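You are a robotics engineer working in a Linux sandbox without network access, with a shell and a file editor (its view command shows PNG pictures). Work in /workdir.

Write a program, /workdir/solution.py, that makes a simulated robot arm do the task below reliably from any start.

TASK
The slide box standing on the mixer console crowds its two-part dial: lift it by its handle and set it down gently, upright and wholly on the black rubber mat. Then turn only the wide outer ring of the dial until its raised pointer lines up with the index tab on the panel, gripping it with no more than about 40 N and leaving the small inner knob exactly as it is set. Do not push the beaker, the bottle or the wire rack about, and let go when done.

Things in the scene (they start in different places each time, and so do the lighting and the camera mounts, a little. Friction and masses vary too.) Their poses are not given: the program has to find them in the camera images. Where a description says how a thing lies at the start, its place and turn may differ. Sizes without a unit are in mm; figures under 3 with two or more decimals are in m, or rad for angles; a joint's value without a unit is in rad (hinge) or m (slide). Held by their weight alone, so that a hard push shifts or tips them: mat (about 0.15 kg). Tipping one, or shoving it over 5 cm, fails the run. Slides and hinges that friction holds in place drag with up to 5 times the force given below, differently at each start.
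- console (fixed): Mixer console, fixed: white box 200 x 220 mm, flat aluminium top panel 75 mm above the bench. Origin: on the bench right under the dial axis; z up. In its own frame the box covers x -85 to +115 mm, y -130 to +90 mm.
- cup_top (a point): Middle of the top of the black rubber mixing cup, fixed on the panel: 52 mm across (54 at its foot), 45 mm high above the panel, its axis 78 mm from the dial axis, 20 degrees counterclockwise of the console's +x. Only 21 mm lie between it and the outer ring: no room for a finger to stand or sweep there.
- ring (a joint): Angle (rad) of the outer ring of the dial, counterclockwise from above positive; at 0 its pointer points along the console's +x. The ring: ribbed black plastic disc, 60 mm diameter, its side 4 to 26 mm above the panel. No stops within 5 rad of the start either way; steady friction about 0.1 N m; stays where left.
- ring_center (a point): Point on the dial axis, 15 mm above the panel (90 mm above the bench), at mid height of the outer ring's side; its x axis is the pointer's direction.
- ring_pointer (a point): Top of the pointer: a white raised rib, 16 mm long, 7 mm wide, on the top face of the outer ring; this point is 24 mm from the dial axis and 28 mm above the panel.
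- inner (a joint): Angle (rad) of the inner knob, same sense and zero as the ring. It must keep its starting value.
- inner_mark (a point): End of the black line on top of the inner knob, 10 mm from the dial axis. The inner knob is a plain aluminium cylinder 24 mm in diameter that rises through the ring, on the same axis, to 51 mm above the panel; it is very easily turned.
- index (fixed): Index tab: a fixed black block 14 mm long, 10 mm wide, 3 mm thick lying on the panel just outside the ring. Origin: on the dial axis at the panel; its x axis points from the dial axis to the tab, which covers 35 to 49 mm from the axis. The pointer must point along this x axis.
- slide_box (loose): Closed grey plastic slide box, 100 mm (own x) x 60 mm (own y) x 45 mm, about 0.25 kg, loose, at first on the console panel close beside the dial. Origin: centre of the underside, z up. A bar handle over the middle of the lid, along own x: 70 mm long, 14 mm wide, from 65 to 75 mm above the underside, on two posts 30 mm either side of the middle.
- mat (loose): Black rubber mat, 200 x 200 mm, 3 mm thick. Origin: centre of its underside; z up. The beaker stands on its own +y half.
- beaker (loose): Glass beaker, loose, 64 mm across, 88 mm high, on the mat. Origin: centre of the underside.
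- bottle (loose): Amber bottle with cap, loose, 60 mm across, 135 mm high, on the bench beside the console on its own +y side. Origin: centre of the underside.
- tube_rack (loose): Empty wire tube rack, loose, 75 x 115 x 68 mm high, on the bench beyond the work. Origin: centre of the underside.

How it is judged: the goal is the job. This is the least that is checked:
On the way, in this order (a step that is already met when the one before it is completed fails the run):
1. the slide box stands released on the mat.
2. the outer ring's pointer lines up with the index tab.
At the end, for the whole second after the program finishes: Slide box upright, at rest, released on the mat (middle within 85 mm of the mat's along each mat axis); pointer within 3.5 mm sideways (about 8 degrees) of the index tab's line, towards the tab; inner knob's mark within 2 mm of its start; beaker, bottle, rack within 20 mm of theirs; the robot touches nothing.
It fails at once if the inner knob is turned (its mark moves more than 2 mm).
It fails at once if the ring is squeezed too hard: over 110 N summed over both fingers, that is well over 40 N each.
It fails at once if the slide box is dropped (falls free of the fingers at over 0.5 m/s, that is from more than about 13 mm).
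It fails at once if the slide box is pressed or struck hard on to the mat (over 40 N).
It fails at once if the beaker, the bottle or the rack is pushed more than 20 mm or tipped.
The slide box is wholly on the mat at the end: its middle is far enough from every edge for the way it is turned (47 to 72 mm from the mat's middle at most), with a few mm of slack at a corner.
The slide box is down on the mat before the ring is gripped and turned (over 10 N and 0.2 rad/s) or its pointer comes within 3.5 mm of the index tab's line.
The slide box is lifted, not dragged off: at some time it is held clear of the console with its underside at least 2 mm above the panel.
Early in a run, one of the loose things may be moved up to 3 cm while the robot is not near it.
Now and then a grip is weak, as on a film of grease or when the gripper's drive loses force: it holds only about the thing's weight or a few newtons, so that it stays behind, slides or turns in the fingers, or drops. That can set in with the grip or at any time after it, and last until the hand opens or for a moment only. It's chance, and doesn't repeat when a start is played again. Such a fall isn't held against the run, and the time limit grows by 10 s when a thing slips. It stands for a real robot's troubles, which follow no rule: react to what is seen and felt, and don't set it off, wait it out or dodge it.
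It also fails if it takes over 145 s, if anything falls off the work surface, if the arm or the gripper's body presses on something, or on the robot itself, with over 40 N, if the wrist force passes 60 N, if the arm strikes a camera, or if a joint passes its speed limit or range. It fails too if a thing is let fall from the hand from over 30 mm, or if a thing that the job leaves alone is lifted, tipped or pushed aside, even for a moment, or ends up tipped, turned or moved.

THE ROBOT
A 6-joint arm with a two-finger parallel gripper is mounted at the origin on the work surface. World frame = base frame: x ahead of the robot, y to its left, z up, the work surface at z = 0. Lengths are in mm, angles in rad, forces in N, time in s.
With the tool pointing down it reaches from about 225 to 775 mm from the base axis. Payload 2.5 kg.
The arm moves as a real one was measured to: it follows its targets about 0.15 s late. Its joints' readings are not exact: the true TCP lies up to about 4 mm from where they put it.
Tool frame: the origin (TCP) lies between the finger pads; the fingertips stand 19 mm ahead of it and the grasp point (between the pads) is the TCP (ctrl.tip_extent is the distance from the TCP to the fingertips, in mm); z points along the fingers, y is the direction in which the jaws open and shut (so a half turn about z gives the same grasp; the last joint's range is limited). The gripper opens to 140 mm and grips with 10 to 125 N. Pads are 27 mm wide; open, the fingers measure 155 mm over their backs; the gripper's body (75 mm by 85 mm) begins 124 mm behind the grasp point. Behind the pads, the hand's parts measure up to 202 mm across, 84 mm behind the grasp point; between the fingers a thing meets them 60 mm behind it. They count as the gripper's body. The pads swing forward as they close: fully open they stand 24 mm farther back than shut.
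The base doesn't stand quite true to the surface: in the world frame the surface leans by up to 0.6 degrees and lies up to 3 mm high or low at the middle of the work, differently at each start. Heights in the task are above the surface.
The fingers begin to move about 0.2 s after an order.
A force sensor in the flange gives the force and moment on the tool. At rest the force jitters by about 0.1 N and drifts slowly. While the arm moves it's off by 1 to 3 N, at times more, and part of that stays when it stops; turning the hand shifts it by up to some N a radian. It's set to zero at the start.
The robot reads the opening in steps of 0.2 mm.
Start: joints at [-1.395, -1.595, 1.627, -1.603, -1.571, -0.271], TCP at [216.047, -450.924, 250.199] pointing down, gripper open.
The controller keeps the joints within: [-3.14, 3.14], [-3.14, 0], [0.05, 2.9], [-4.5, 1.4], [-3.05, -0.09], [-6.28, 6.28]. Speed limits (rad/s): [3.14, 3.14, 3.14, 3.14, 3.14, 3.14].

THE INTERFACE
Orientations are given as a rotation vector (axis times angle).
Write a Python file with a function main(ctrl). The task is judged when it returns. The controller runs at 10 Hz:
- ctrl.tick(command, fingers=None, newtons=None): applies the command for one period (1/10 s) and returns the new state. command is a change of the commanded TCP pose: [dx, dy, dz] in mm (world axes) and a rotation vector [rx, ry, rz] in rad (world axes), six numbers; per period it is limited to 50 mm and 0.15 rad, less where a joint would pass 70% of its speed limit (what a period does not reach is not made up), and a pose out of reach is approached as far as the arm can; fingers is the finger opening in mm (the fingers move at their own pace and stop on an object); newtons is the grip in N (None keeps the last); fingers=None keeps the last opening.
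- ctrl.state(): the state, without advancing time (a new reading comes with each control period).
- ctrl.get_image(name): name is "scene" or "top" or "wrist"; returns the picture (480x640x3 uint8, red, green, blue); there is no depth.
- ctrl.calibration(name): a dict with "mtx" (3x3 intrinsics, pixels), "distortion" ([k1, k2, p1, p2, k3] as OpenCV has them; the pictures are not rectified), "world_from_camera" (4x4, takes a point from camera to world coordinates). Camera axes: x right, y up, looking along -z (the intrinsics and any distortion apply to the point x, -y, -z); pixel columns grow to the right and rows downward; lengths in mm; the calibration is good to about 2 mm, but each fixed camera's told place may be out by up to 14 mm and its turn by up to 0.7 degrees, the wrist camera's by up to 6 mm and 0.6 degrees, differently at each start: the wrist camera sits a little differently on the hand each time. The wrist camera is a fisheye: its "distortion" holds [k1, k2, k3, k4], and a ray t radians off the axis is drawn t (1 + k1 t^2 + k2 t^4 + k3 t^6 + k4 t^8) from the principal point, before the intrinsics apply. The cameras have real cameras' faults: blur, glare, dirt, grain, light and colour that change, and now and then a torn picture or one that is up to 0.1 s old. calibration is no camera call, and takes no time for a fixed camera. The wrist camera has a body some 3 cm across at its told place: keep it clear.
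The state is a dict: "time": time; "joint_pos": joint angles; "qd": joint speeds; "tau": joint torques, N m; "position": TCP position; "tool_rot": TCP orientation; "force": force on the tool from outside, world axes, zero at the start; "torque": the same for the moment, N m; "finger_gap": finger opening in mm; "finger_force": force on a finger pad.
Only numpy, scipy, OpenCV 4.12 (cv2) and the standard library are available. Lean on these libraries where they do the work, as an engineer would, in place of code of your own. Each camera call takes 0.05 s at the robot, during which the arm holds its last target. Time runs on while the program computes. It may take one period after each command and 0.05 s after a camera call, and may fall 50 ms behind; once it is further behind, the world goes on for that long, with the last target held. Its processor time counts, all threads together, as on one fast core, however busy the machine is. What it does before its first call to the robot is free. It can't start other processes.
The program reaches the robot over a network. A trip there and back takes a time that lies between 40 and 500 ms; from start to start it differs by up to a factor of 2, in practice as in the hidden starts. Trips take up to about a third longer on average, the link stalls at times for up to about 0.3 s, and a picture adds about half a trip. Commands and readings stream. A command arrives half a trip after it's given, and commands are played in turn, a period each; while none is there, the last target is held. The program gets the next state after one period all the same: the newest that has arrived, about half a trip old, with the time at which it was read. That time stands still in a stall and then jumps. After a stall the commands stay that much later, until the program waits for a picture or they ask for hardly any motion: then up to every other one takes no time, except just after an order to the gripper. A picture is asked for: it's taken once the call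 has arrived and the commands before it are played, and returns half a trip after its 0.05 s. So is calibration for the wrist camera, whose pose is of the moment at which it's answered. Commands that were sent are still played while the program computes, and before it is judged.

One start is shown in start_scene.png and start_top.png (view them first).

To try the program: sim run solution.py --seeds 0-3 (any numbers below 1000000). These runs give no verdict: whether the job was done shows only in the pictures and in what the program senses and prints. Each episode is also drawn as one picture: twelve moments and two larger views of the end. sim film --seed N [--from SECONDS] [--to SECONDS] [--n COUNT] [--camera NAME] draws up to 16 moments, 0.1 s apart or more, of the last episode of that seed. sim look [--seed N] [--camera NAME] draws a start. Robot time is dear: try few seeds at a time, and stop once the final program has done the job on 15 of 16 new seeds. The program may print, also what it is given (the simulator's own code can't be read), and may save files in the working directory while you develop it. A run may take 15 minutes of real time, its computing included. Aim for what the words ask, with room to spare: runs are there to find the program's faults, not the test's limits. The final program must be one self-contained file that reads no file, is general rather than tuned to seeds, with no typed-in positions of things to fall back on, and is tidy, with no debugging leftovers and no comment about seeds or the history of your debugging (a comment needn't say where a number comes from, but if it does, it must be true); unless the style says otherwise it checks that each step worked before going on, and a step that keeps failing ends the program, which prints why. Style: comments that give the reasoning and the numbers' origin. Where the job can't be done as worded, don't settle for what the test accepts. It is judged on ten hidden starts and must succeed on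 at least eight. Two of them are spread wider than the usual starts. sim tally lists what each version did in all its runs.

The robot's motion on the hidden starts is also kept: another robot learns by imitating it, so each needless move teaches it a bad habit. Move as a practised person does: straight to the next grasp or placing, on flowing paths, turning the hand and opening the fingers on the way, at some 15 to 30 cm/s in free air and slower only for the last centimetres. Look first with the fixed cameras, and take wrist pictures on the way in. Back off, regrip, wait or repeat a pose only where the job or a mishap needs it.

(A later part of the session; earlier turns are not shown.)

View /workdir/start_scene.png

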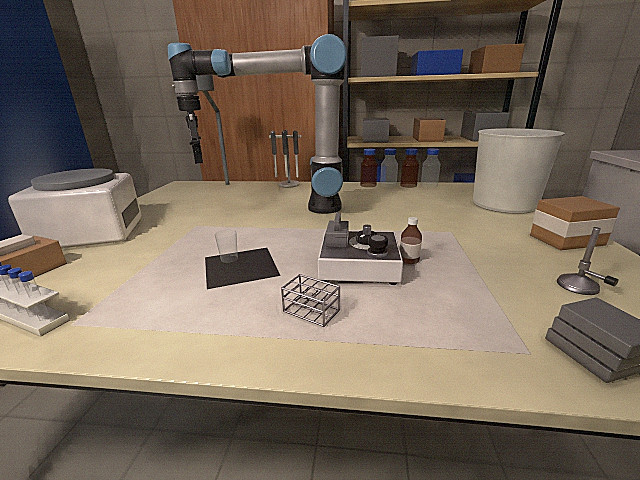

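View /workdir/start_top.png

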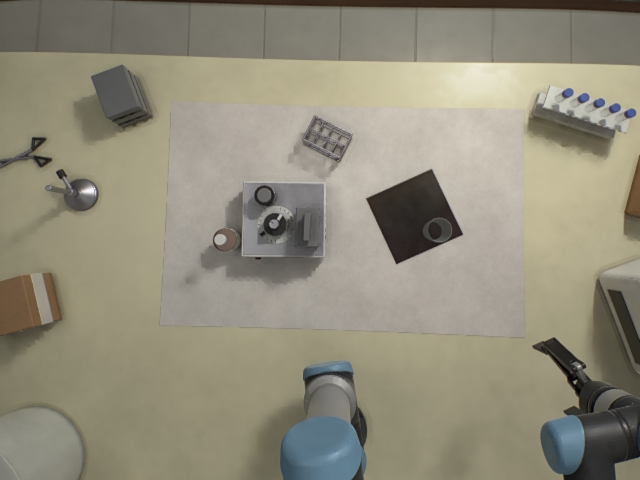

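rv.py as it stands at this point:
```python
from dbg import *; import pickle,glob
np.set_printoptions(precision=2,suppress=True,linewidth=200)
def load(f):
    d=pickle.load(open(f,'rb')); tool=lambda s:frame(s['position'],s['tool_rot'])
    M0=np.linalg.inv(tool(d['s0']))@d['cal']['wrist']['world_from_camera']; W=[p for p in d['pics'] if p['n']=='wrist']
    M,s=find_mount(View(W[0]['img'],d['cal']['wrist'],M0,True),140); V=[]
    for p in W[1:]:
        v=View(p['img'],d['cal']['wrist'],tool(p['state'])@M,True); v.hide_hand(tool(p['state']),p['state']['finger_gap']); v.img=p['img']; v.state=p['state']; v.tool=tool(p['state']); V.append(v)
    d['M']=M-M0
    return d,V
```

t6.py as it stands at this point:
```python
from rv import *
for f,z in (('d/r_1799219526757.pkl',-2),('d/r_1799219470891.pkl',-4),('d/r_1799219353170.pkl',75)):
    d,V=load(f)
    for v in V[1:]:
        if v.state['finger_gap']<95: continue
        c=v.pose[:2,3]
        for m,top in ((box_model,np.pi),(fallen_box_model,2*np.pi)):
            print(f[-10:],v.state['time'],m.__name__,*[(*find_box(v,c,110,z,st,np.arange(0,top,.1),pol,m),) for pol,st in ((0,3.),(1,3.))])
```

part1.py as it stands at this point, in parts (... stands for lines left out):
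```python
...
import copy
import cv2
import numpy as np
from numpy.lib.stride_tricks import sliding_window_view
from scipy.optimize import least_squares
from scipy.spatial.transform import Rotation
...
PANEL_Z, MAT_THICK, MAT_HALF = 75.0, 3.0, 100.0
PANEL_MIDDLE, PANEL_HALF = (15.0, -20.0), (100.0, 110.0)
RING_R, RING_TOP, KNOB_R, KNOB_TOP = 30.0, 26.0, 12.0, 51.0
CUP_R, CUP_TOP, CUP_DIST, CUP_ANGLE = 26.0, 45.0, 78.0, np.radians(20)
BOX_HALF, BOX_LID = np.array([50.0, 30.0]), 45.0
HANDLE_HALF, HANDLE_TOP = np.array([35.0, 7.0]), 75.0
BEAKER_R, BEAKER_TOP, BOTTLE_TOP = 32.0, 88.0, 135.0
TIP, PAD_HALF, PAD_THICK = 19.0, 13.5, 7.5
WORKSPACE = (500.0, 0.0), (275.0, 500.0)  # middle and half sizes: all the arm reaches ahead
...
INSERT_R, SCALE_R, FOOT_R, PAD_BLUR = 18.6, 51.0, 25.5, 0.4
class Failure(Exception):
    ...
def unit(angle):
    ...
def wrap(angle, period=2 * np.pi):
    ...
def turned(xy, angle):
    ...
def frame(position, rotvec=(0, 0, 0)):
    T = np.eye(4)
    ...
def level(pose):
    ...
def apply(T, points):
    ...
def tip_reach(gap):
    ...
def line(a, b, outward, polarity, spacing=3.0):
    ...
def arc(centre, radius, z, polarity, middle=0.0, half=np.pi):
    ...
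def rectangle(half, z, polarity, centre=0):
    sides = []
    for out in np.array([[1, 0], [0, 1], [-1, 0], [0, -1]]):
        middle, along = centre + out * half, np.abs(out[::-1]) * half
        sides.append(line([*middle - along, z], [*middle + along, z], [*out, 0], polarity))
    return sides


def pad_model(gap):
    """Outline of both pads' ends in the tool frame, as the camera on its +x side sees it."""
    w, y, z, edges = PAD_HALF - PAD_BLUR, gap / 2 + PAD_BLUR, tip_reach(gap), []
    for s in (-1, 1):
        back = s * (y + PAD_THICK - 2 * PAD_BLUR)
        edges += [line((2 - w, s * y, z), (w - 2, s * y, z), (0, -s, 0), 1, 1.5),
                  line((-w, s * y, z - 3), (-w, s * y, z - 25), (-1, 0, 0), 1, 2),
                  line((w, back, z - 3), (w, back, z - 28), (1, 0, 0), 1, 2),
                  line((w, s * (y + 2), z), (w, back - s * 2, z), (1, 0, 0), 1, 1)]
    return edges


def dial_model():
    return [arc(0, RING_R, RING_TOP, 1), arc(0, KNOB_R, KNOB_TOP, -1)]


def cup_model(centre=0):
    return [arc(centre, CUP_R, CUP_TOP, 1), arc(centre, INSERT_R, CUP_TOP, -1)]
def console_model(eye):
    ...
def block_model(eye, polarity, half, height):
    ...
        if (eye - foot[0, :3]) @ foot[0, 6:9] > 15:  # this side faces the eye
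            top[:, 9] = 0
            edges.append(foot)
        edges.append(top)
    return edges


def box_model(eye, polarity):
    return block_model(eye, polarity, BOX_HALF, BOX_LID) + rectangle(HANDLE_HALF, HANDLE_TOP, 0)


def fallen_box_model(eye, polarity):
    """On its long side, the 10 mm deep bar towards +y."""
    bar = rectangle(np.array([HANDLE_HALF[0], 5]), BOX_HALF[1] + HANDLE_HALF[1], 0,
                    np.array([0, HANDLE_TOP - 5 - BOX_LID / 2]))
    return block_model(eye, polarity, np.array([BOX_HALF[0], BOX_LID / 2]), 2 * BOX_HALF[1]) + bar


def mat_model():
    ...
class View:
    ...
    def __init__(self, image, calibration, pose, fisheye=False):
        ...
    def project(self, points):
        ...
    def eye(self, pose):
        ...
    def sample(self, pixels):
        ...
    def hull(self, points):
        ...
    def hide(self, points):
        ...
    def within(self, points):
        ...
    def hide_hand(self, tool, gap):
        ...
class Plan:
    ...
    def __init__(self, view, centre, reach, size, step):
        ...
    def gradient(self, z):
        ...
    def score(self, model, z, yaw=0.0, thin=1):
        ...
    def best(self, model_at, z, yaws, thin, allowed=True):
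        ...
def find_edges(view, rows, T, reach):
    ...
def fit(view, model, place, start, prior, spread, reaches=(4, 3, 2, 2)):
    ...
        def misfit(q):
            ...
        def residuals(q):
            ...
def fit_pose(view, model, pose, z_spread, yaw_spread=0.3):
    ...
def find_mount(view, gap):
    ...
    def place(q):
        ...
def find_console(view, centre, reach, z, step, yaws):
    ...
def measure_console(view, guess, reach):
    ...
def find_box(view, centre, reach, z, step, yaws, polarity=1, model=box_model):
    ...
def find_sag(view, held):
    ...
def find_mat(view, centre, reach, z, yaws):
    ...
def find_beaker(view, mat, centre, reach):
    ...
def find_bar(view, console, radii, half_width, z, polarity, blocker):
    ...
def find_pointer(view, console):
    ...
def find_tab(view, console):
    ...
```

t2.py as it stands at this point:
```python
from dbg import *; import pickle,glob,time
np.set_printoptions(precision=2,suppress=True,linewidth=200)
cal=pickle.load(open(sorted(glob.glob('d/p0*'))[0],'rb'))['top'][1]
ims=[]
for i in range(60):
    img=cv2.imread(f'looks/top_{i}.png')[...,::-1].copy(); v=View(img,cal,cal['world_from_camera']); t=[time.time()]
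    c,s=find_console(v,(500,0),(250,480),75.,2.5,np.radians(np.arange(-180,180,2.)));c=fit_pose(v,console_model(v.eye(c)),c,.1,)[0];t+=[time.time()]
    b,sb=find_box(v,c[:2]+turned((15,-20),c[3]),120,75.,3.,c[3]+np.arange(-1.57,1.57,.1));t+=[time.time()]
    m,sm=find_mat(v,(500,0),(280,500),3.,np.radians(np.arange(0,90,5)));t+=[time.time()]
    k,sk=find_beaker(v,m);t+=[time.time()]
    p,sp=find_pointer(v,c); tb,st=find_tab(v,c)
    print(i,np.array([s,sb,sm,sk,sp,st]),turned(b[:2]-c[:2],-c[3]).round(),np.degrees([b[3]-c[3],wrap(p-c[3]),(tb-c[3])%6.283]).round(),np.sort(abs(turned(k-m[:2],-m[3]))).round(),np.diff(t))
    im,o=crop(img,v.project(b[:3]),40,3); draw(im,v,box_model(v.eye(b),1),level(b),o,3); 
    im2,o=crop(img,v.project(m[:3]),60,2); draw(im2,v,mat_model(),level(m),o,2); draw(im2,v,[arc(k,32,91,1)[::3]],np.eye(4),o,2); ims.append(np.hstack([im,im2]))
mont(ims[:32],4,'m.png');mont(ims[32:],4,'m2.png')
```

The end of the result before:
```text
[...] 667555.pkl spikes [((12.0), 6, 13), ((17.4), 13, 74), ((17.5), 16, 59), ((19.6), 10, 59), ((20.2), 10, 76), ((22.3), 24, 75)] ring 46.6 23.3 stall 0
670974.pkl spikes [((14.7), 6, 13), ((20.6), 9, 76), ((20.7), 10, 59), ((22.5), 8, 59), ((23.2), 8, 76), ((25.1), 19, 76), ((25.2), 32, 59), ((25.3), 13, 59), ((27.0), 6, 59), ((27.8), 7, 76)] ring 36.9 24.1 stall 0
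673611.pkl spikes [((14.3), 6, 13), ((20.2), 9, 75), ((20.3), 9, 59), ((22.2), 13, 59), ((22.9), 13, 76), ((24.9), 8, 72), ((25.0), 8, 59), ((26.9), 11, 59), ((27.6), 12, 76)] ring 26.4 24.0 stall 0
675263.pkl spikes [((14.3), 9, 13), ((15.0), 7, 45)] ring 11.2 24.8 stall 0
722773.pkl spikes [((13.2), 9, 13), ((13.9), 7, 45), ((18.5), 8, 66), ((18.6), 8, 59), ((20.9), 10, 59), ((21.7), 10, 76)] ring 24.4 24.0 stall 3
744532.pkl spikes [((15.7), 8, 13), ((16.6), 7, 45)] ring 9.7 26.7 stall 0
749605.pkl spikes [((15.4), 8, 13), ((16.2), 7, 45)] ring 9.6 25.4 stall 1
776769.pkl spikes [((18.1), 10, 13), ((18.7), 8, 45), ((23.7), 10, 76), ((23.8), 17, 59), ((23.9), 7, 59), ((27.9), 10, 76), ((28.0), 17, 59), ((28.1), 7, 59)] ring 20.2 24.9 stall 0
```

```bash
cd /workdir; cat > t8.py <<'E'
from rv import *
ims=[];im2=[]
for f in sorted(glob.glob('d/r_*'))[3:]:
    d=pickle.load(open(f,'rb')); tool=lambda s:frame(s['position'],s['tool_rot'])
    M0=np.linalg.inv(tool(d['s0']))@d['cal']['wrist']['world_from_camera']; W=[p for p in d['pics'] if p['n']=='wrist']
    v=View(W[0]['img'],d['cal']['wrist'],M0,True); M,s=find_mount(v,140); v.pose=M
    im=cv2.resize((255*(W[0]['img'][...,::-1]/255)**.7).astype(np.uint8)[255:335,170:430],None,fx=3.6,fy=3.6,interpolation=cv2.INTER_CUBIC); draw(im,v,pad_model(140),np.eye(4),np.array([170,255]),3.6); cv2.putText(im,f[-10:]+str((M-M0)[:3,3])+'%.2f'%s,(200,20),0,.6,(0,0,255),2); ims.append(im)
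    d,V=load(f); v=V[0]; yaw=np.arctan2(v.tool[1,0],v.tool[0,0]); g=v.tool[:2,3]+turned((60,-10),yaw)
    c,_=find_console(v,g,130,73.,2.,yaw+np.arange(-.5,.5,.03)); c,_=fit_pose(v,console_model(v.eye(c)),c,5)
    pl=Plan(v,g,75,58.4,1.5); Y=yaw+np.arange(-.45,.46,.05); S=np.array([pl.score(box_model(v.eye(np.r_[g,c[2],y]),1),c[2],y,2) for y in Y]).max(0)
    i=np.unravel_index(S.argmax(),S.shape); dd=np.linalg.norm(pl.places-pl.places[i],axis=2); S2=S*(dd>10); j=np.unravel_index(S2.argmax(),S.shape)
    print(f[-10:],np.degrees(Rotation.from_matrix(M[:3,:3]@M0[:3,:3].T).as_rotvec()),S.max().round(2),S2.max().round(2),turned(pl.places[j]-pl.places[i],-yaw))
mont(ims,2,'m.png')
E
python3 t8.py
```

View /workdir/m.png

```text
120355.pkl [-0.15  0.08  0.39] 0.58 0.47 [ -0.21 -12.  ]
124968.pkl [ 0.06 -0.16 -0.01] 0.63 0.51 [12.37 -0.24]
130944.pkl [-0.11  0.08  0.35] 0.65 0.45 [-10.9    0.67]
134671.pkl [ 0.03 -0.08  0.12] 0.57 0.5 [  0.34 -13.83]
353170.pkl [-0.13 -0.01  0.06] 0.7 0.61 [-10.92  -0.29]
470891.pkl [-0.29  0.06  0.3 ] 0.74 0.6 [-10.06   0.28]
526757.pkl [ 0.09 -0.03 -0.01] 0.73 0.57 [  1.06 -12.05]
667555.pkl [-0.05 -0.1   0.18] 0.61 0.51 [-1.03 13.46]
670974.pkl [-0.17  0.1   0.51] 0.66 0.59 [ 9.54 11.57]
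673611.pkl [ 0.1   0.05 -0.02] 0.79 0.57 [-10.92  -0.11]
675263.pkl [ 0.05  0.19 -0.12] 0.61 0.6 [  1.66 -10.48]
722773.pkl [-0.23  0.01  0.04] 0.77 0.58 [-10.5    0.01]
744532.pkl [-0.2  0.1  0.5] 0.81 0.61 [11.41 -0.51]
749605.pkl [-0.   -0.02  0.65] 0.61 0.56 [ -0.33 -16.5 ]
776769.pkl [-0.17 -0.13  0.51] 0.61 0.49 [12.09 -0.35]
```

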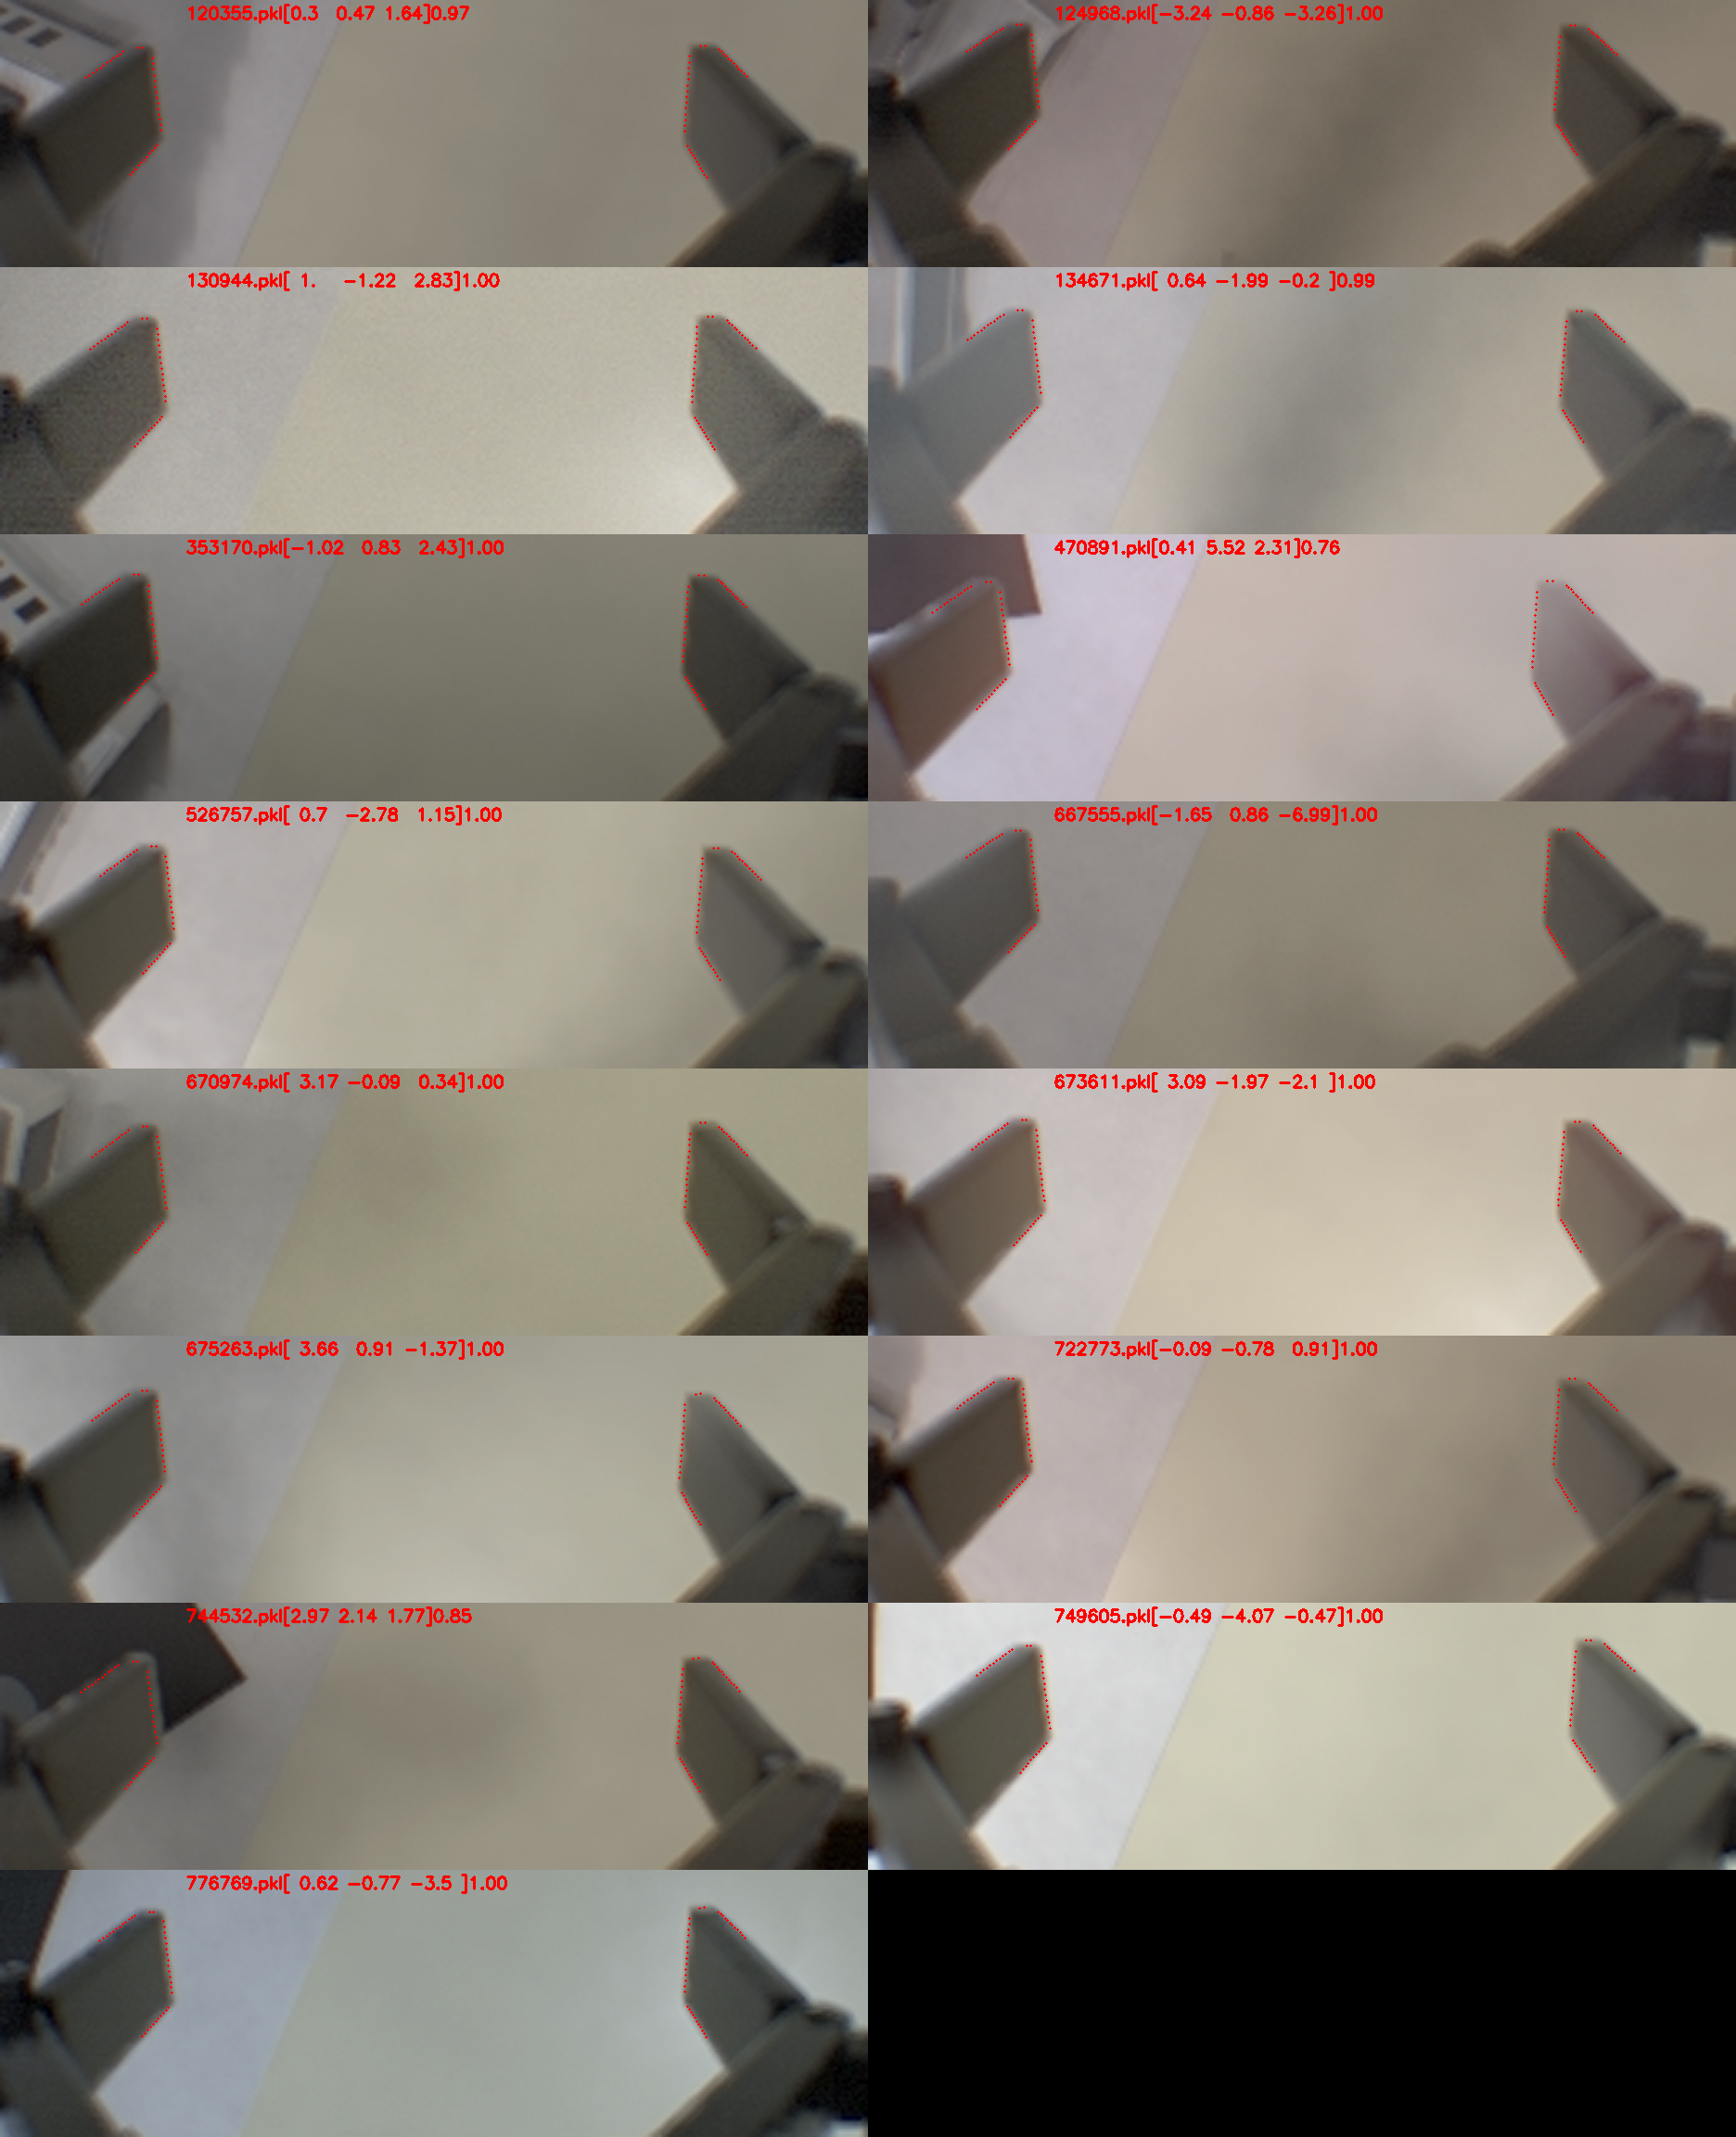

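```bash
cd /workdir; cat > t9.py <<'E'
from rv import *
import part1
ims=[]
for f in sorted(glob.glob('d/r_*'))[2:]:
    d,V=load(f); v=V[0]; tool=lambda s:frame(s['position'],s['tool_rot'])
    M0=np.linalg.inv(tool(d['s0']))@d['cal']['wrist']['world_from_camera']; W=[p for p in d['pics'] if p['n']=='wrist']
    o=[]
    pm=part1.pad_model
    for pol in (1,0):
      def pm2(g):
        m=pm(g)
        for e in m: e[:,9]=pol
        return m
      part1.pad_model=pm2
      for w in W[:2]:
        M,s=find_mount(View(w['img'],d['cal']['wrist'],M0,True),w['state']['finger_gap']); o.append(np.r_[apply(M@np.linalg.inv(M0),np.zeros(3)),s])
    part1.pad_model=pm
    yaw=np.arctan2(v.tool[1,0],v.tool[0,0]); g=v.tool[:2,3]+turned((60,-10),yaw)
    c,_=find_console(v,g,130,73.,2.,yaw+np.arange(-.5,.5,.03)); c,_=fit_pose(v,console_model(v.eye(c)),c,5)
    pl=Plan(v,g,60,58.4,1.5); Y=yaw+np.arange(-.45,.46,.05); SS=np.array([pl.score(box_model(v.eye(np.r_[g,c[2],y]),1),c[2],y,2) for y in Y]); S=SS.max(0)
    im,of=crop(v.img,v.project(np.r_[g,120]),60,3); lo,hi=np.percentile(im,[2,90]); im=((im-lo)/(hi-lo)*230).clip(0,255).astype(np.uint8); r=[]
    for col in ((0,0,255),(0,255,0)):
        i=np.unravel_index(S.argmax(),S.shape); p=np.r_[pl.places[i],c[2],Y[SS[:,i[0],i[1]].argmax()]]; m=box_model(v.eye(p),1); q,s=fit_pose(v,m,p,.05)
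        w=find_edges(v,np.vstack(m),level(q),1)[2].mean()
        r.append(np.array([S.max(),s,w])); draw(im,v,[e[::2] for e in m],level(q),of,3,col); S=S*(np.linalg.norm(pl.places-pl.places[i],axis=2)>8)
    print(f[-10:],*o,'|',*r); ims.append(im)
mont(ims,4,'m.png')
E
python3 t9.py
```

View /workdir/m.png

```text
733606.pkl [-0.56  0.35 -6.05  1.  ] [-0.42  0.47 -5.55  1.  ] [-0.56  0.35 -6.05  1.  ] [-0.42  0.47 -5.55  1.  ] | [0.68 0.83 0.59] [0.49 0.69 0.45]
120355.pkl [0.7  0.54 1.65 0.96] [1.1  0.26 2.58 1.  ] [0.7  0.54 1.65 0.96] [1.1  0.26 2.58 1.  ] | [0.55 0.73 0.46] [0.45 0.56 0.29]
124968.pkl [-3.78 -1.05 -3.57  1.  ] [-3.67 -1.16 -4.11  1.  ] [-3.78 -1.05 -3.57  1.  ] [-3.67 -1.16 -4.11  1.  ] | [0.62 0.82 0.53] [0.49 0.73 0.4 ]
130944.pkl [ 1.4  -1.24  2.85  1.  ] [ 1.5  -1.31  2.77  1.  ] [ 1.4  -1.24  2.85  1.  ] [ 1.5  -1.31  2.77  1.  ] | [0.64 0.86 0.58] [0.45 0.73 0.45]
134671.pkl [ 0.43 -2.24 -0.42  0.99] [ 0.55 -2.11 -0.99  1.  ] [ 0.43 -2.24 -0.42  0.99] [ 0.55 -2.11 -0.99  1.  ] | [0.55 0.79 0.55] [0.48 0.66 0.41]
353170.pkl [-1.    1.21  2.35  1.  ] [-0.77  1.25  1.92  0.94] [-1.    1.21  2.35  1.  ] [-0.77  1.25  1.92  0.94] | [0.69 0.87 0.58] [0.6  0.71 0.46]
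470891.pkl [0.72 6.21 2.33 0.76] [1.05 6.29 1.76 0.95] [0.54 6.08 1.92 0.82] [1.05 6.29 1.76 0.95] | [0.72 0.92 0.66] [0.58 0.78 0.5 ]
526757.pkl [ 0.6  -3.08  0.96  1.  ] [ 0.73 -3.05  0.29  1.  ] [ 0.6  -3.08  0.96  1.  ] [ 0.73 -3.05  0.29  1.  ] | [0.71 0.88 0.67] [0.54 0.56 0.34]
667555.pkl [-1.92  0.84 -7.2   1.  ] [-1.84  0.95 -7.04  0.96] [-1.92  0.84 -7.2   1.  ] [-1.84  0.95 -7.04  0.96] | [0.59 0.86 0.49] [0.49 0.39 0.19]
670974.pkl [ 3.7  -0.1   0.39  1.  ] [ 3.78 -0.19 -0.56  1.  ] [ 3.7  -0.1   0.39  1.  ] [ 3.78 -0.19 -0.56  1.  ] | [0.65 0.84 0.55] [0.57 0.78 0.44]
673611.pkl [ 3.29 -2.31 -2.17  1.  ] [ 3.4  -2.34 -1.45  1.  ] [ 3.29 -2.31 -2.17  1.  ] [ 3.4  -2.34 -1.45  1.  ] | [0.78 0.93 0.69] [0.56 0.73 0.49]
675263.pkl [ 4.32  0.86 -1.27  1.  ] [ 4.48  0.92 -1.78  1.  ] [ 4.32  0.86 -1.27  1.  ] [ 4.48  0.92 -1.78  1.  ] | [0.61 0.75 0.58] [0.59 0.62 0.41]
722773.pkl [-0.01 -0.01  0.88  1.  ] [ 0.36  0.17 -0.25  1.  ] [-0.01 -0.01  0.88  1.  ] [ 0.36  0.17 -0.25  1.  ] | [0.75 0.84 0.64] [0.57 0.67 0.45]
744532.pkl [3.51 2.27 1.84 0.85] [ 3.7   1.65 -1.24  1.  ] [ 3.47  1.31 -1.98  0.97] [ 3.7   1.65 -1.24  1.  ] | [0.8  0.95 0.7 ] [0.6  0.82 0.51]
749605.pkl [-0.35 -4.84 -0.59  1.  ] [-0.09 -4.76 -1.24  0.97] [-0.35 -4.84 -0.59  1.  ] [-0.09 -4.76 -1.24  0.97] | [0.59 0.71 0.55] [0.54 0.39 0.33]
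776769.pkl [ 0.34 -0.76 -3.7   1.  ] [ 0.11 -0.57 -2.28  0.97] [ 0.34 -0.76 -3.7   1.  ] [ 0.11 -0.57 -2.28  0.97] | [0.61 0.86 0.53] [0.49 0.74 0.43]
```

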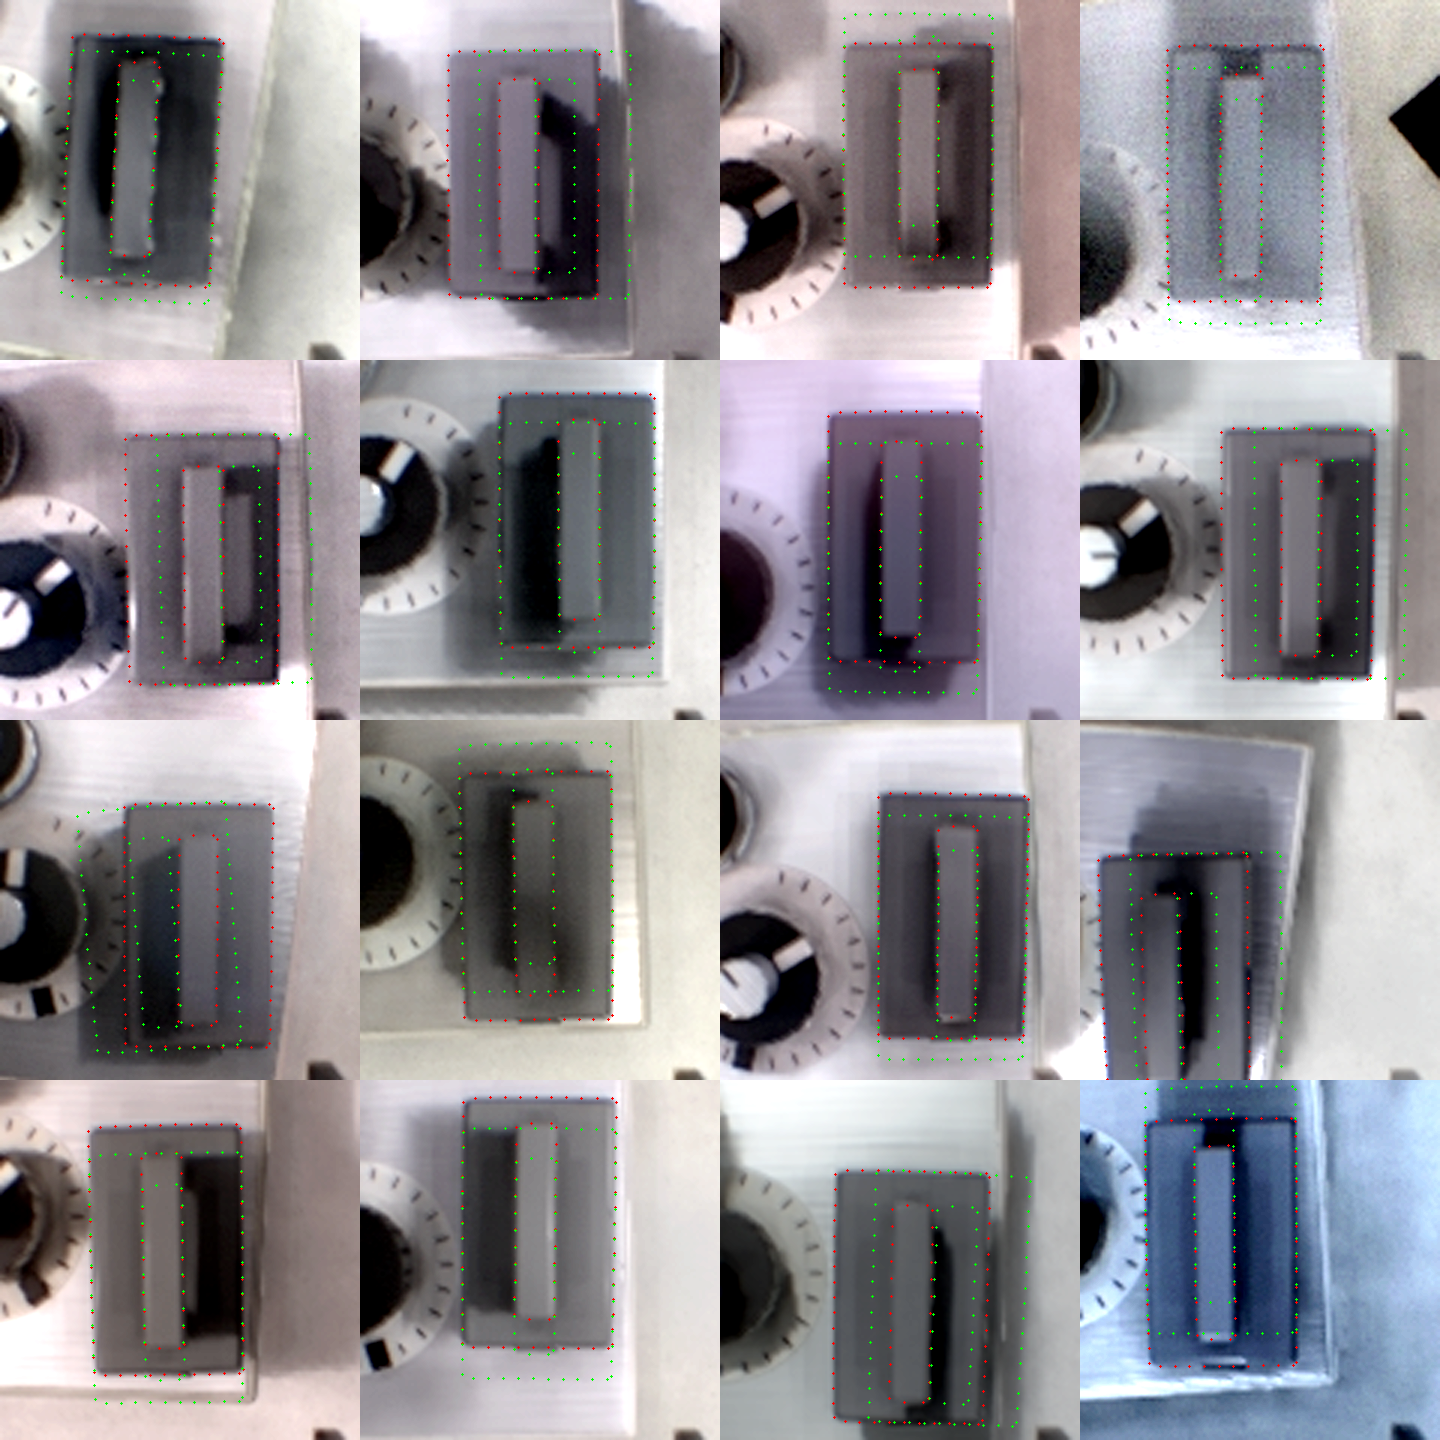

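```bash
cd /workdir; python3 - <<'E'
s=open('part1.py').read()
a=s.index("def pad_model"); b=s.index("def dial_model")
s=s[:a]+'''def pad_model(gap):
    """Both pads' outline in the tool frame, as the camera on its +x side sees it on any ground."""
    w, y, z, edges = PAD_HALF - PAD_BLUR, gap / 2 + PAD_BLUR, tip_reach(gap), []
    for s in (-1, 1):
        back = s * (y + PAD_THICK - 2 * PAD_BLUR)
        edges += [line((2 - w, s * y, z), (w - 2, s * y, z), (0, -s, 0), 0, 1.5),
                  line((-w, s * y, z - 3), (-w, s * y, z - 25), (-1, 0, 0), 0, 2),
                  line((w, back, z - 3), (w, back, z - 28), (1, 0, 0), 0, 2),
                  line((w, s * (y + 2), z), (w, back - s * 2, z), (1, 0, 0), 0, 1)]
    return edges


'''+s[b:]
s=s.replace('''def box_model(eye, polarity):
    return block_model(eye, polarity, BOX_HALF, BOX_LID) + rectangle(HANDLE_HALF, HANDLE_TOP, 0)''','''def box_model(eye, polarity):
    """The bar shades the lid beside it, and so is the paler of the two."""
    return block_model(eye, polarity, BOX_HALF, BOX_LID) + rectangle(HANDLE_HALF, HANDLE_TOP, -1)''')
s=s.replace("BOX_HALF[1] + HANDLE_HALF[1], 0,","BOX_HALF[1] + HANDLE_HALF[1], 0,")
open('part1.py','w').write(s)
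E
python3 t9.py | cut -d'|' -f2; python3 t6.py | sed 's/np.float32//g;s/array//g' | cut -c1-110; python3 - <<'E'
import re
t=open('/workdir/t2.py').read().replace("find_beaker(v,m)","find_beaker(v,m,m[:2],141)").replace("120,75.,3.,c[3]+np.arange(-1.57,1.57,.1)","105,75.,3.,c[3]+np.arange(-1.5,1.6,.15)")
open('/workdir/t2.py','w').write(t)
E
python3 t2.py | cut -c1-72
```

```text
 [0.68 0.83 0.59] [0.46 0.67 0.45]
 [0.55 0.73 0.46] [0.35 0.59 0.32]
 [0.59 0.8  0.52] [0.48 0.72 0.4 ]
 [0.64 0.84 0.58] [0.42 0.71 0.42]
 [0.55 0.79 0.55] [0.34 0.59 0.38]
 [0.69 0.87 0.58] [0.6  0.71 0.46]
 [0.73 0.91 0.66] [0.54 0.69 0.47]
 [0.71 0.88 0.67] [0.45 0.72 0.48]
 [0.58 0.86 0.48] [0.44 0.66 0.38]
 [0.63 0.8  0.54] [0.52 0.73 0.43]
 [0.78 0.93 0.69] [0.52 0.79 0.49]
 [0.61 0.74 0.57] [0.48 0.56 0.41]
 [0.75 0.84 0.64] [0.52 0.67 0.45]
 [0.82 0.96 0.69] [0.6  0.74 0.49]
 [0.59 0.71 0.54] [0.51 0.53 0.34]
 [0.61 0.85 0.53] [0.46 0.74 0.42]
526757.pkl 10.5667 box_model (([530.07,  44.16,  -2.  ,   2.72]), (0.47411743)) (([512.1 ,  -7.68,  -2.  ,   2
526757.pkl 10.5667 fallen_box_model (([511.5 ,   8.9 ,  -1.99,   5.89]), (0.7205658)) (([514.49,  -7.01,  -2. 
526757.pkl 11.4583 box_model (([530.37,  44.52,  -2.  ,   2.72]), (0.48350403)) (([512.16,  -7.32,  -2.  ,   2
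526757.pkl 11.4583 fallen_box_model (([511.5 ,   9.39,  -1.99,   5.88]), (0.72800857)) (([514.91,  -6.89,  -2.
526757.pkl 17.5917 box_model (([530.26,  46.86,  -2.  ,   2.72]), (0.4670186)) (([462.05,  99.36,  -2.  ,   1.
526757.pkl 17.5917 fallen_box_model (([511.14,  10.08,  -1.99,   5.88]), (0.6949856)) (([510.64, -22.62,  -2. 
526757.pkl 19.2667 box_model (([519.03,  19.77,  -2.  ,   2.73]), (0.46789992)) (([515.03,  -7.08,  -2.  ,   2
526757.pkl 19.2667 fallen_box_model (([512.28,   9.41,  -1.99,   5.89]), (0.73334676)) (([515.79,  -7.15,  -2.
470891.pkl 12.5083 box_model (([ 467.47, -134.24,   -4.  ,    2.56]), (0.728403)) (([ 467.47, -134.24,   -4.  
470891.pkl 12.5083 fallen_box_model (([ 469.46, -130.8 ,   -4.  ,    2.57]), (0.6802417)) (([ 469.46, -130.8 ,
470891.pkl 14.4083 box_model (([ 466.87, -133.2 ,   -4.01,    2.56]), (0.7723947)) (([ 466.84, -133.18,   -4. 
470891.pkl 14.4083 fallen_box_model (([ 459.89, -141.02,   -4.  ,    5.75]), (0.7238199)) (([ 460.3 , -140.56,
353170.pkl 9.3417 box_model (([ 398.98, -233.83,   75.  ,    2.83]), (0.6903503)) (([ 398.99, -233.83,   75.  
353170.pkl 9.3417 fallen_box_model (([ 403.91, -211.4 ,   75.01,    2.79]), (0.618694)) (([ 403.9 , -211.39,  
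353170.pkl 10.325 box_model (([ 399.24, -233.72,   75.  ,    2.84]), (0.7143191)) (([ 399.18, -233.7 ,   75.  
353170.pkl 10.325 fallen_box_model (([ 404.47, -211.25,   75.  ,    2.79]), (0.62967587)) (([ 400.21, -209.69,
0 [0.78 0.56 1.   0.75 0.86 0.73] [-16. -81.] [  5.  20. 207.] [11. 58.]
1 [0.93 0.63 1.   0.72 0.92 0.9 ] [-11. -84.] [ -4.  59. 152.] [11. 55.]
2 [0.89 0.54 1.   0.44 0.9  0.89] [  8. -82.] [  4. -48. 161.] [20. 48.]
3 [0.88 0.6  0.45 0.67 0.95 0.82] [  6. -79.] [ -4.  24. 162.] [16. 57.]
4 [0.89 0.59 0.66 0.43 0.92 0.85] [ 14. -76.] [  7. -34. 160.] [46. 52.]
5 [0.89 0.6  0.42 0.47 0.94 0.86] [ 24. -78.] [ -2. -62. 163.] [ 1. 58.]
6 [0.92 0.63 1.   0.64 0.83 0.88] [ 24. -81.] [ -6.  -5. 118.] [37. 66.]
7 [0.9  0.65 0.58 0.76 0.95 0.83] [ -2. -84.] [  6.   1. 144.] [35. 59.]
8 [0.87 0.55 0.5  0.8  0.85 0.86] [-10. -79.] [ -3.  -3. 135.] [10. 57.]
9 [0.89 0.62 0.5  0.78 0.89 0.76] [ 16. -79.] [ -4. -54. 118.] [28. 53.]
10 [0.91 0.49 1.   0.46 0.94 0.87] [ 21. -85.] [ -4.  23. 176.] [33. 50.
11 [0.88 0.74 0.53 0.49 0.94 0.84] [ -7. -85.] [  2. -45. 186.] [ 0. 57.
12 [0.9  0.69 1.   0.63 0.89 0.88] [-10. -85.] [ -1. -37. 127.] [52. 55.
13 [0.89 0.68 0.5  0.49 0.91 0.76] [ -0. -80.] [ -0. -49. 126.] [39. 56.
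14 [0.9  0.62 0.95 0.7  0.94 0.86] [ 12. -85.] [ -4. -61. 183.] [18. 65.
15 [0.9  0.75 1.   0.76 0.95 0.83] [ 22. -86.] [ -1.  38. 175.] [36. 62.
16 [0.83 0.61 0.72 0.86 0.89 0.81] [ 10. -81.] [  1.   8. 134.] [39. 58.
17 [0.88 0.67 0.5  0.92 0.92 0.76] [ 25. -79.] [  1.  47. 124.] [12. 52.
18 [0.93 0.6  0.5  0.69 0.89 0.91] [ 19. -79.] [  4.   4. 212.] [24. 62.
19 [0.86 0.69 0.5  0.55 0.92 0.77] [ -7. -85.] [  1.  16. 159.] [10. 54.
20 [0.89 0.64 0.5  0.83 0.94 0.87] [-16. -86.] [  4. -52. 148.] [55. 55.
21 [0.88 0.57 0.5  0.66 0.89 0.85] [-11. -79.] [ -4. -35. 219.] [34. 57.
22 [0.9  0.61 0.53 0.82 0.95 0.88] [ -6. -86.] [ -2.   7. 166.] [44. 58.
23 [0.89 0.71 1.   0.45 0.94 0.86] [ -1. -84.] [ -0.  34. 123.] [19. 61.
24 [0.9  0.65 0.5  0.81 0.92 0.82] [-19. -78.] [ -7.  -5. 214.] [16. 54.
25 [0.88 0.6  0.5  0.61 0.94 0.78] [ 14. -85.] [  2. -11. 153.] [37. 58.
26 [0.91 0.48 0.93 0.59 0.83 0.89] [   4. -111.] [  1. -27. 216.] [39. 5
27 [0.83 0.59 0.5  0.85 0.92 0.81] [ 19. -85.] [  3. -60. 207.] [28. 58.
28 [0.87 0.73 0.52 0.66 0.86 0.79] [-17. -76.] [ -5.  61. 200.] [ 3. 58.
29 [0.9  0.53 1.   0.64 0.89 0.85] [ 18. -81.] [  4. -27. 218.] [12. 59.
30 [0.92 0.76 1.   0.48 0.94 0.88] [ -3. -83.] [  1. -23. 210.] [28. 57.
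31 [0.89 0.58 0.73 0.78 0.81 0.8 ] [-13. -85.] [ -4.  23. 190.] [22. 54.
32 [0.9  0.63 1.   0.49 0.91 0.87] [ 21. -86.] [ -1. -23. 181.] [38. 55.
33 [0.92 0.66 1.   0.63 0.93 0.86] [ -5. -91.] [  3.  38. 128.] [60. 60.
34 [0.83 0.76 0.81 0.47 0.86 0.91] [-12. -76.] [  6. -59. 194.] [42. 53.
35 [0.91 0.6  1.   0.45 0.9  0.78] [ -5. -89.] [ -7. -56. 218.] [10. 57.
36 [0.92 0.66 0.84 0.61 0.92 0.85] [ 21. -87.] [ -4. -50. 183.] [ 1. 58.
37 [0.9  0.69 1.   0.8  0.96 0.87] [-14. -82.] [ -4. -51. 143.] [26. 54.
38 [0.82 0.72 0.5  0.82 0.93 0.83] [ 11. -83.] [ -1. -24. 193.] [13. 58.
39 [0.89 0.67 1.   0.47 0.93 0.04] [-10. -88.] [  0. -18.  24.] [56. 64.
40 [0.92 0.72 1.   0.62 0.93 0.84] [-20. -89.] [ -4. -30. 182.] [34. 64.
41 [0.92 0.72 0.53 0.84 0.93 0.82] [ -1. -81.] [  6. -40. 150.] [54. 64.
42 [0.86 0.67 0.5  0.39 0.95 0.84] [ 15. -81.] [  1.  25. 181.] [49. 59.
43 [0.91 0.64 1.   0.38 0.93 0.79] [ -8. -84.] [ -3. -17. 145.] [50. 64.
44 [0.91 0.46 1.   0.6  0.92 0.86] [ 21. -81.] [  4.  34. 214.] [44. 62.
45 [0.91 0.5  1.   0.88 0.87 0.87] [ -17. -105.] [ -1. -42. 189.] [45. 6
46 [0.9  0.65 0.54 0.43 0.93 0.85] [-17. -80.] [ -7.  32. 197.] [44. 59.
47 [0.88 0.49 1.   0.66 0.89 0.79] [21.  7.] [ 31.  27. 173.] [29. 65.] 
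48 [0.89 0.55 1.   0.77 0.94 0.86] [ -4. -85.] [  2. -17. 165.] [26. 69.
49 [0.85 0.56 1.   0.42 0.85 0.72] [ 12. -77.] [ -8. -28. 155.] [44. 58.
50 [0.89 0.72 0.75 0.82 0.95 0.82] [-14. -84.] [  1.  -3. 149.] [46. 60.
51 [0.9  0.63 1.   0.62 0.93 0.85] [ 12. -86.] [ -5. -20. 133.] [ 9. 66.
52 [0.86 0.65 0.5  0.92 0.91 0.82] [-18. -78.] [ -1. -28. 127.] [11. 61.
53 [0.76 0.67 0.5  0.82 0.91 0.74] [  6. -88.] [  3. -21. 178.] [23. 58.
54 [0.93 0.63 0.5  0.88 0.95 0.88] [-21. -82.] [  4. -60. 131.] [54. 54.
55 [0.93 0.7  0.5  0.53 0.89 0.86] [ -4. -88.] [  1.  31. 121.] [ 7. 64.
56 [0.92 0.53 0.8  0.88 0.96 0.8 ] [-13. -79.] [ -1.  39. 212.] [41. 60.
57 [0.91 0.52 1.   0.7  0.92 0.85] [ 24. -83.] [ -6.  34. 215.] [27. 58.
58 [0.92 0.66 1.   0.72 0.9  0.87] [ -1. -88.] [  5. -16. 217.] [48. 58.
59 [0.89 0.53 0.5  0.54 0.93 0.82] [  2. -78.] [ -4.  53. 127.] [48. 54.
```

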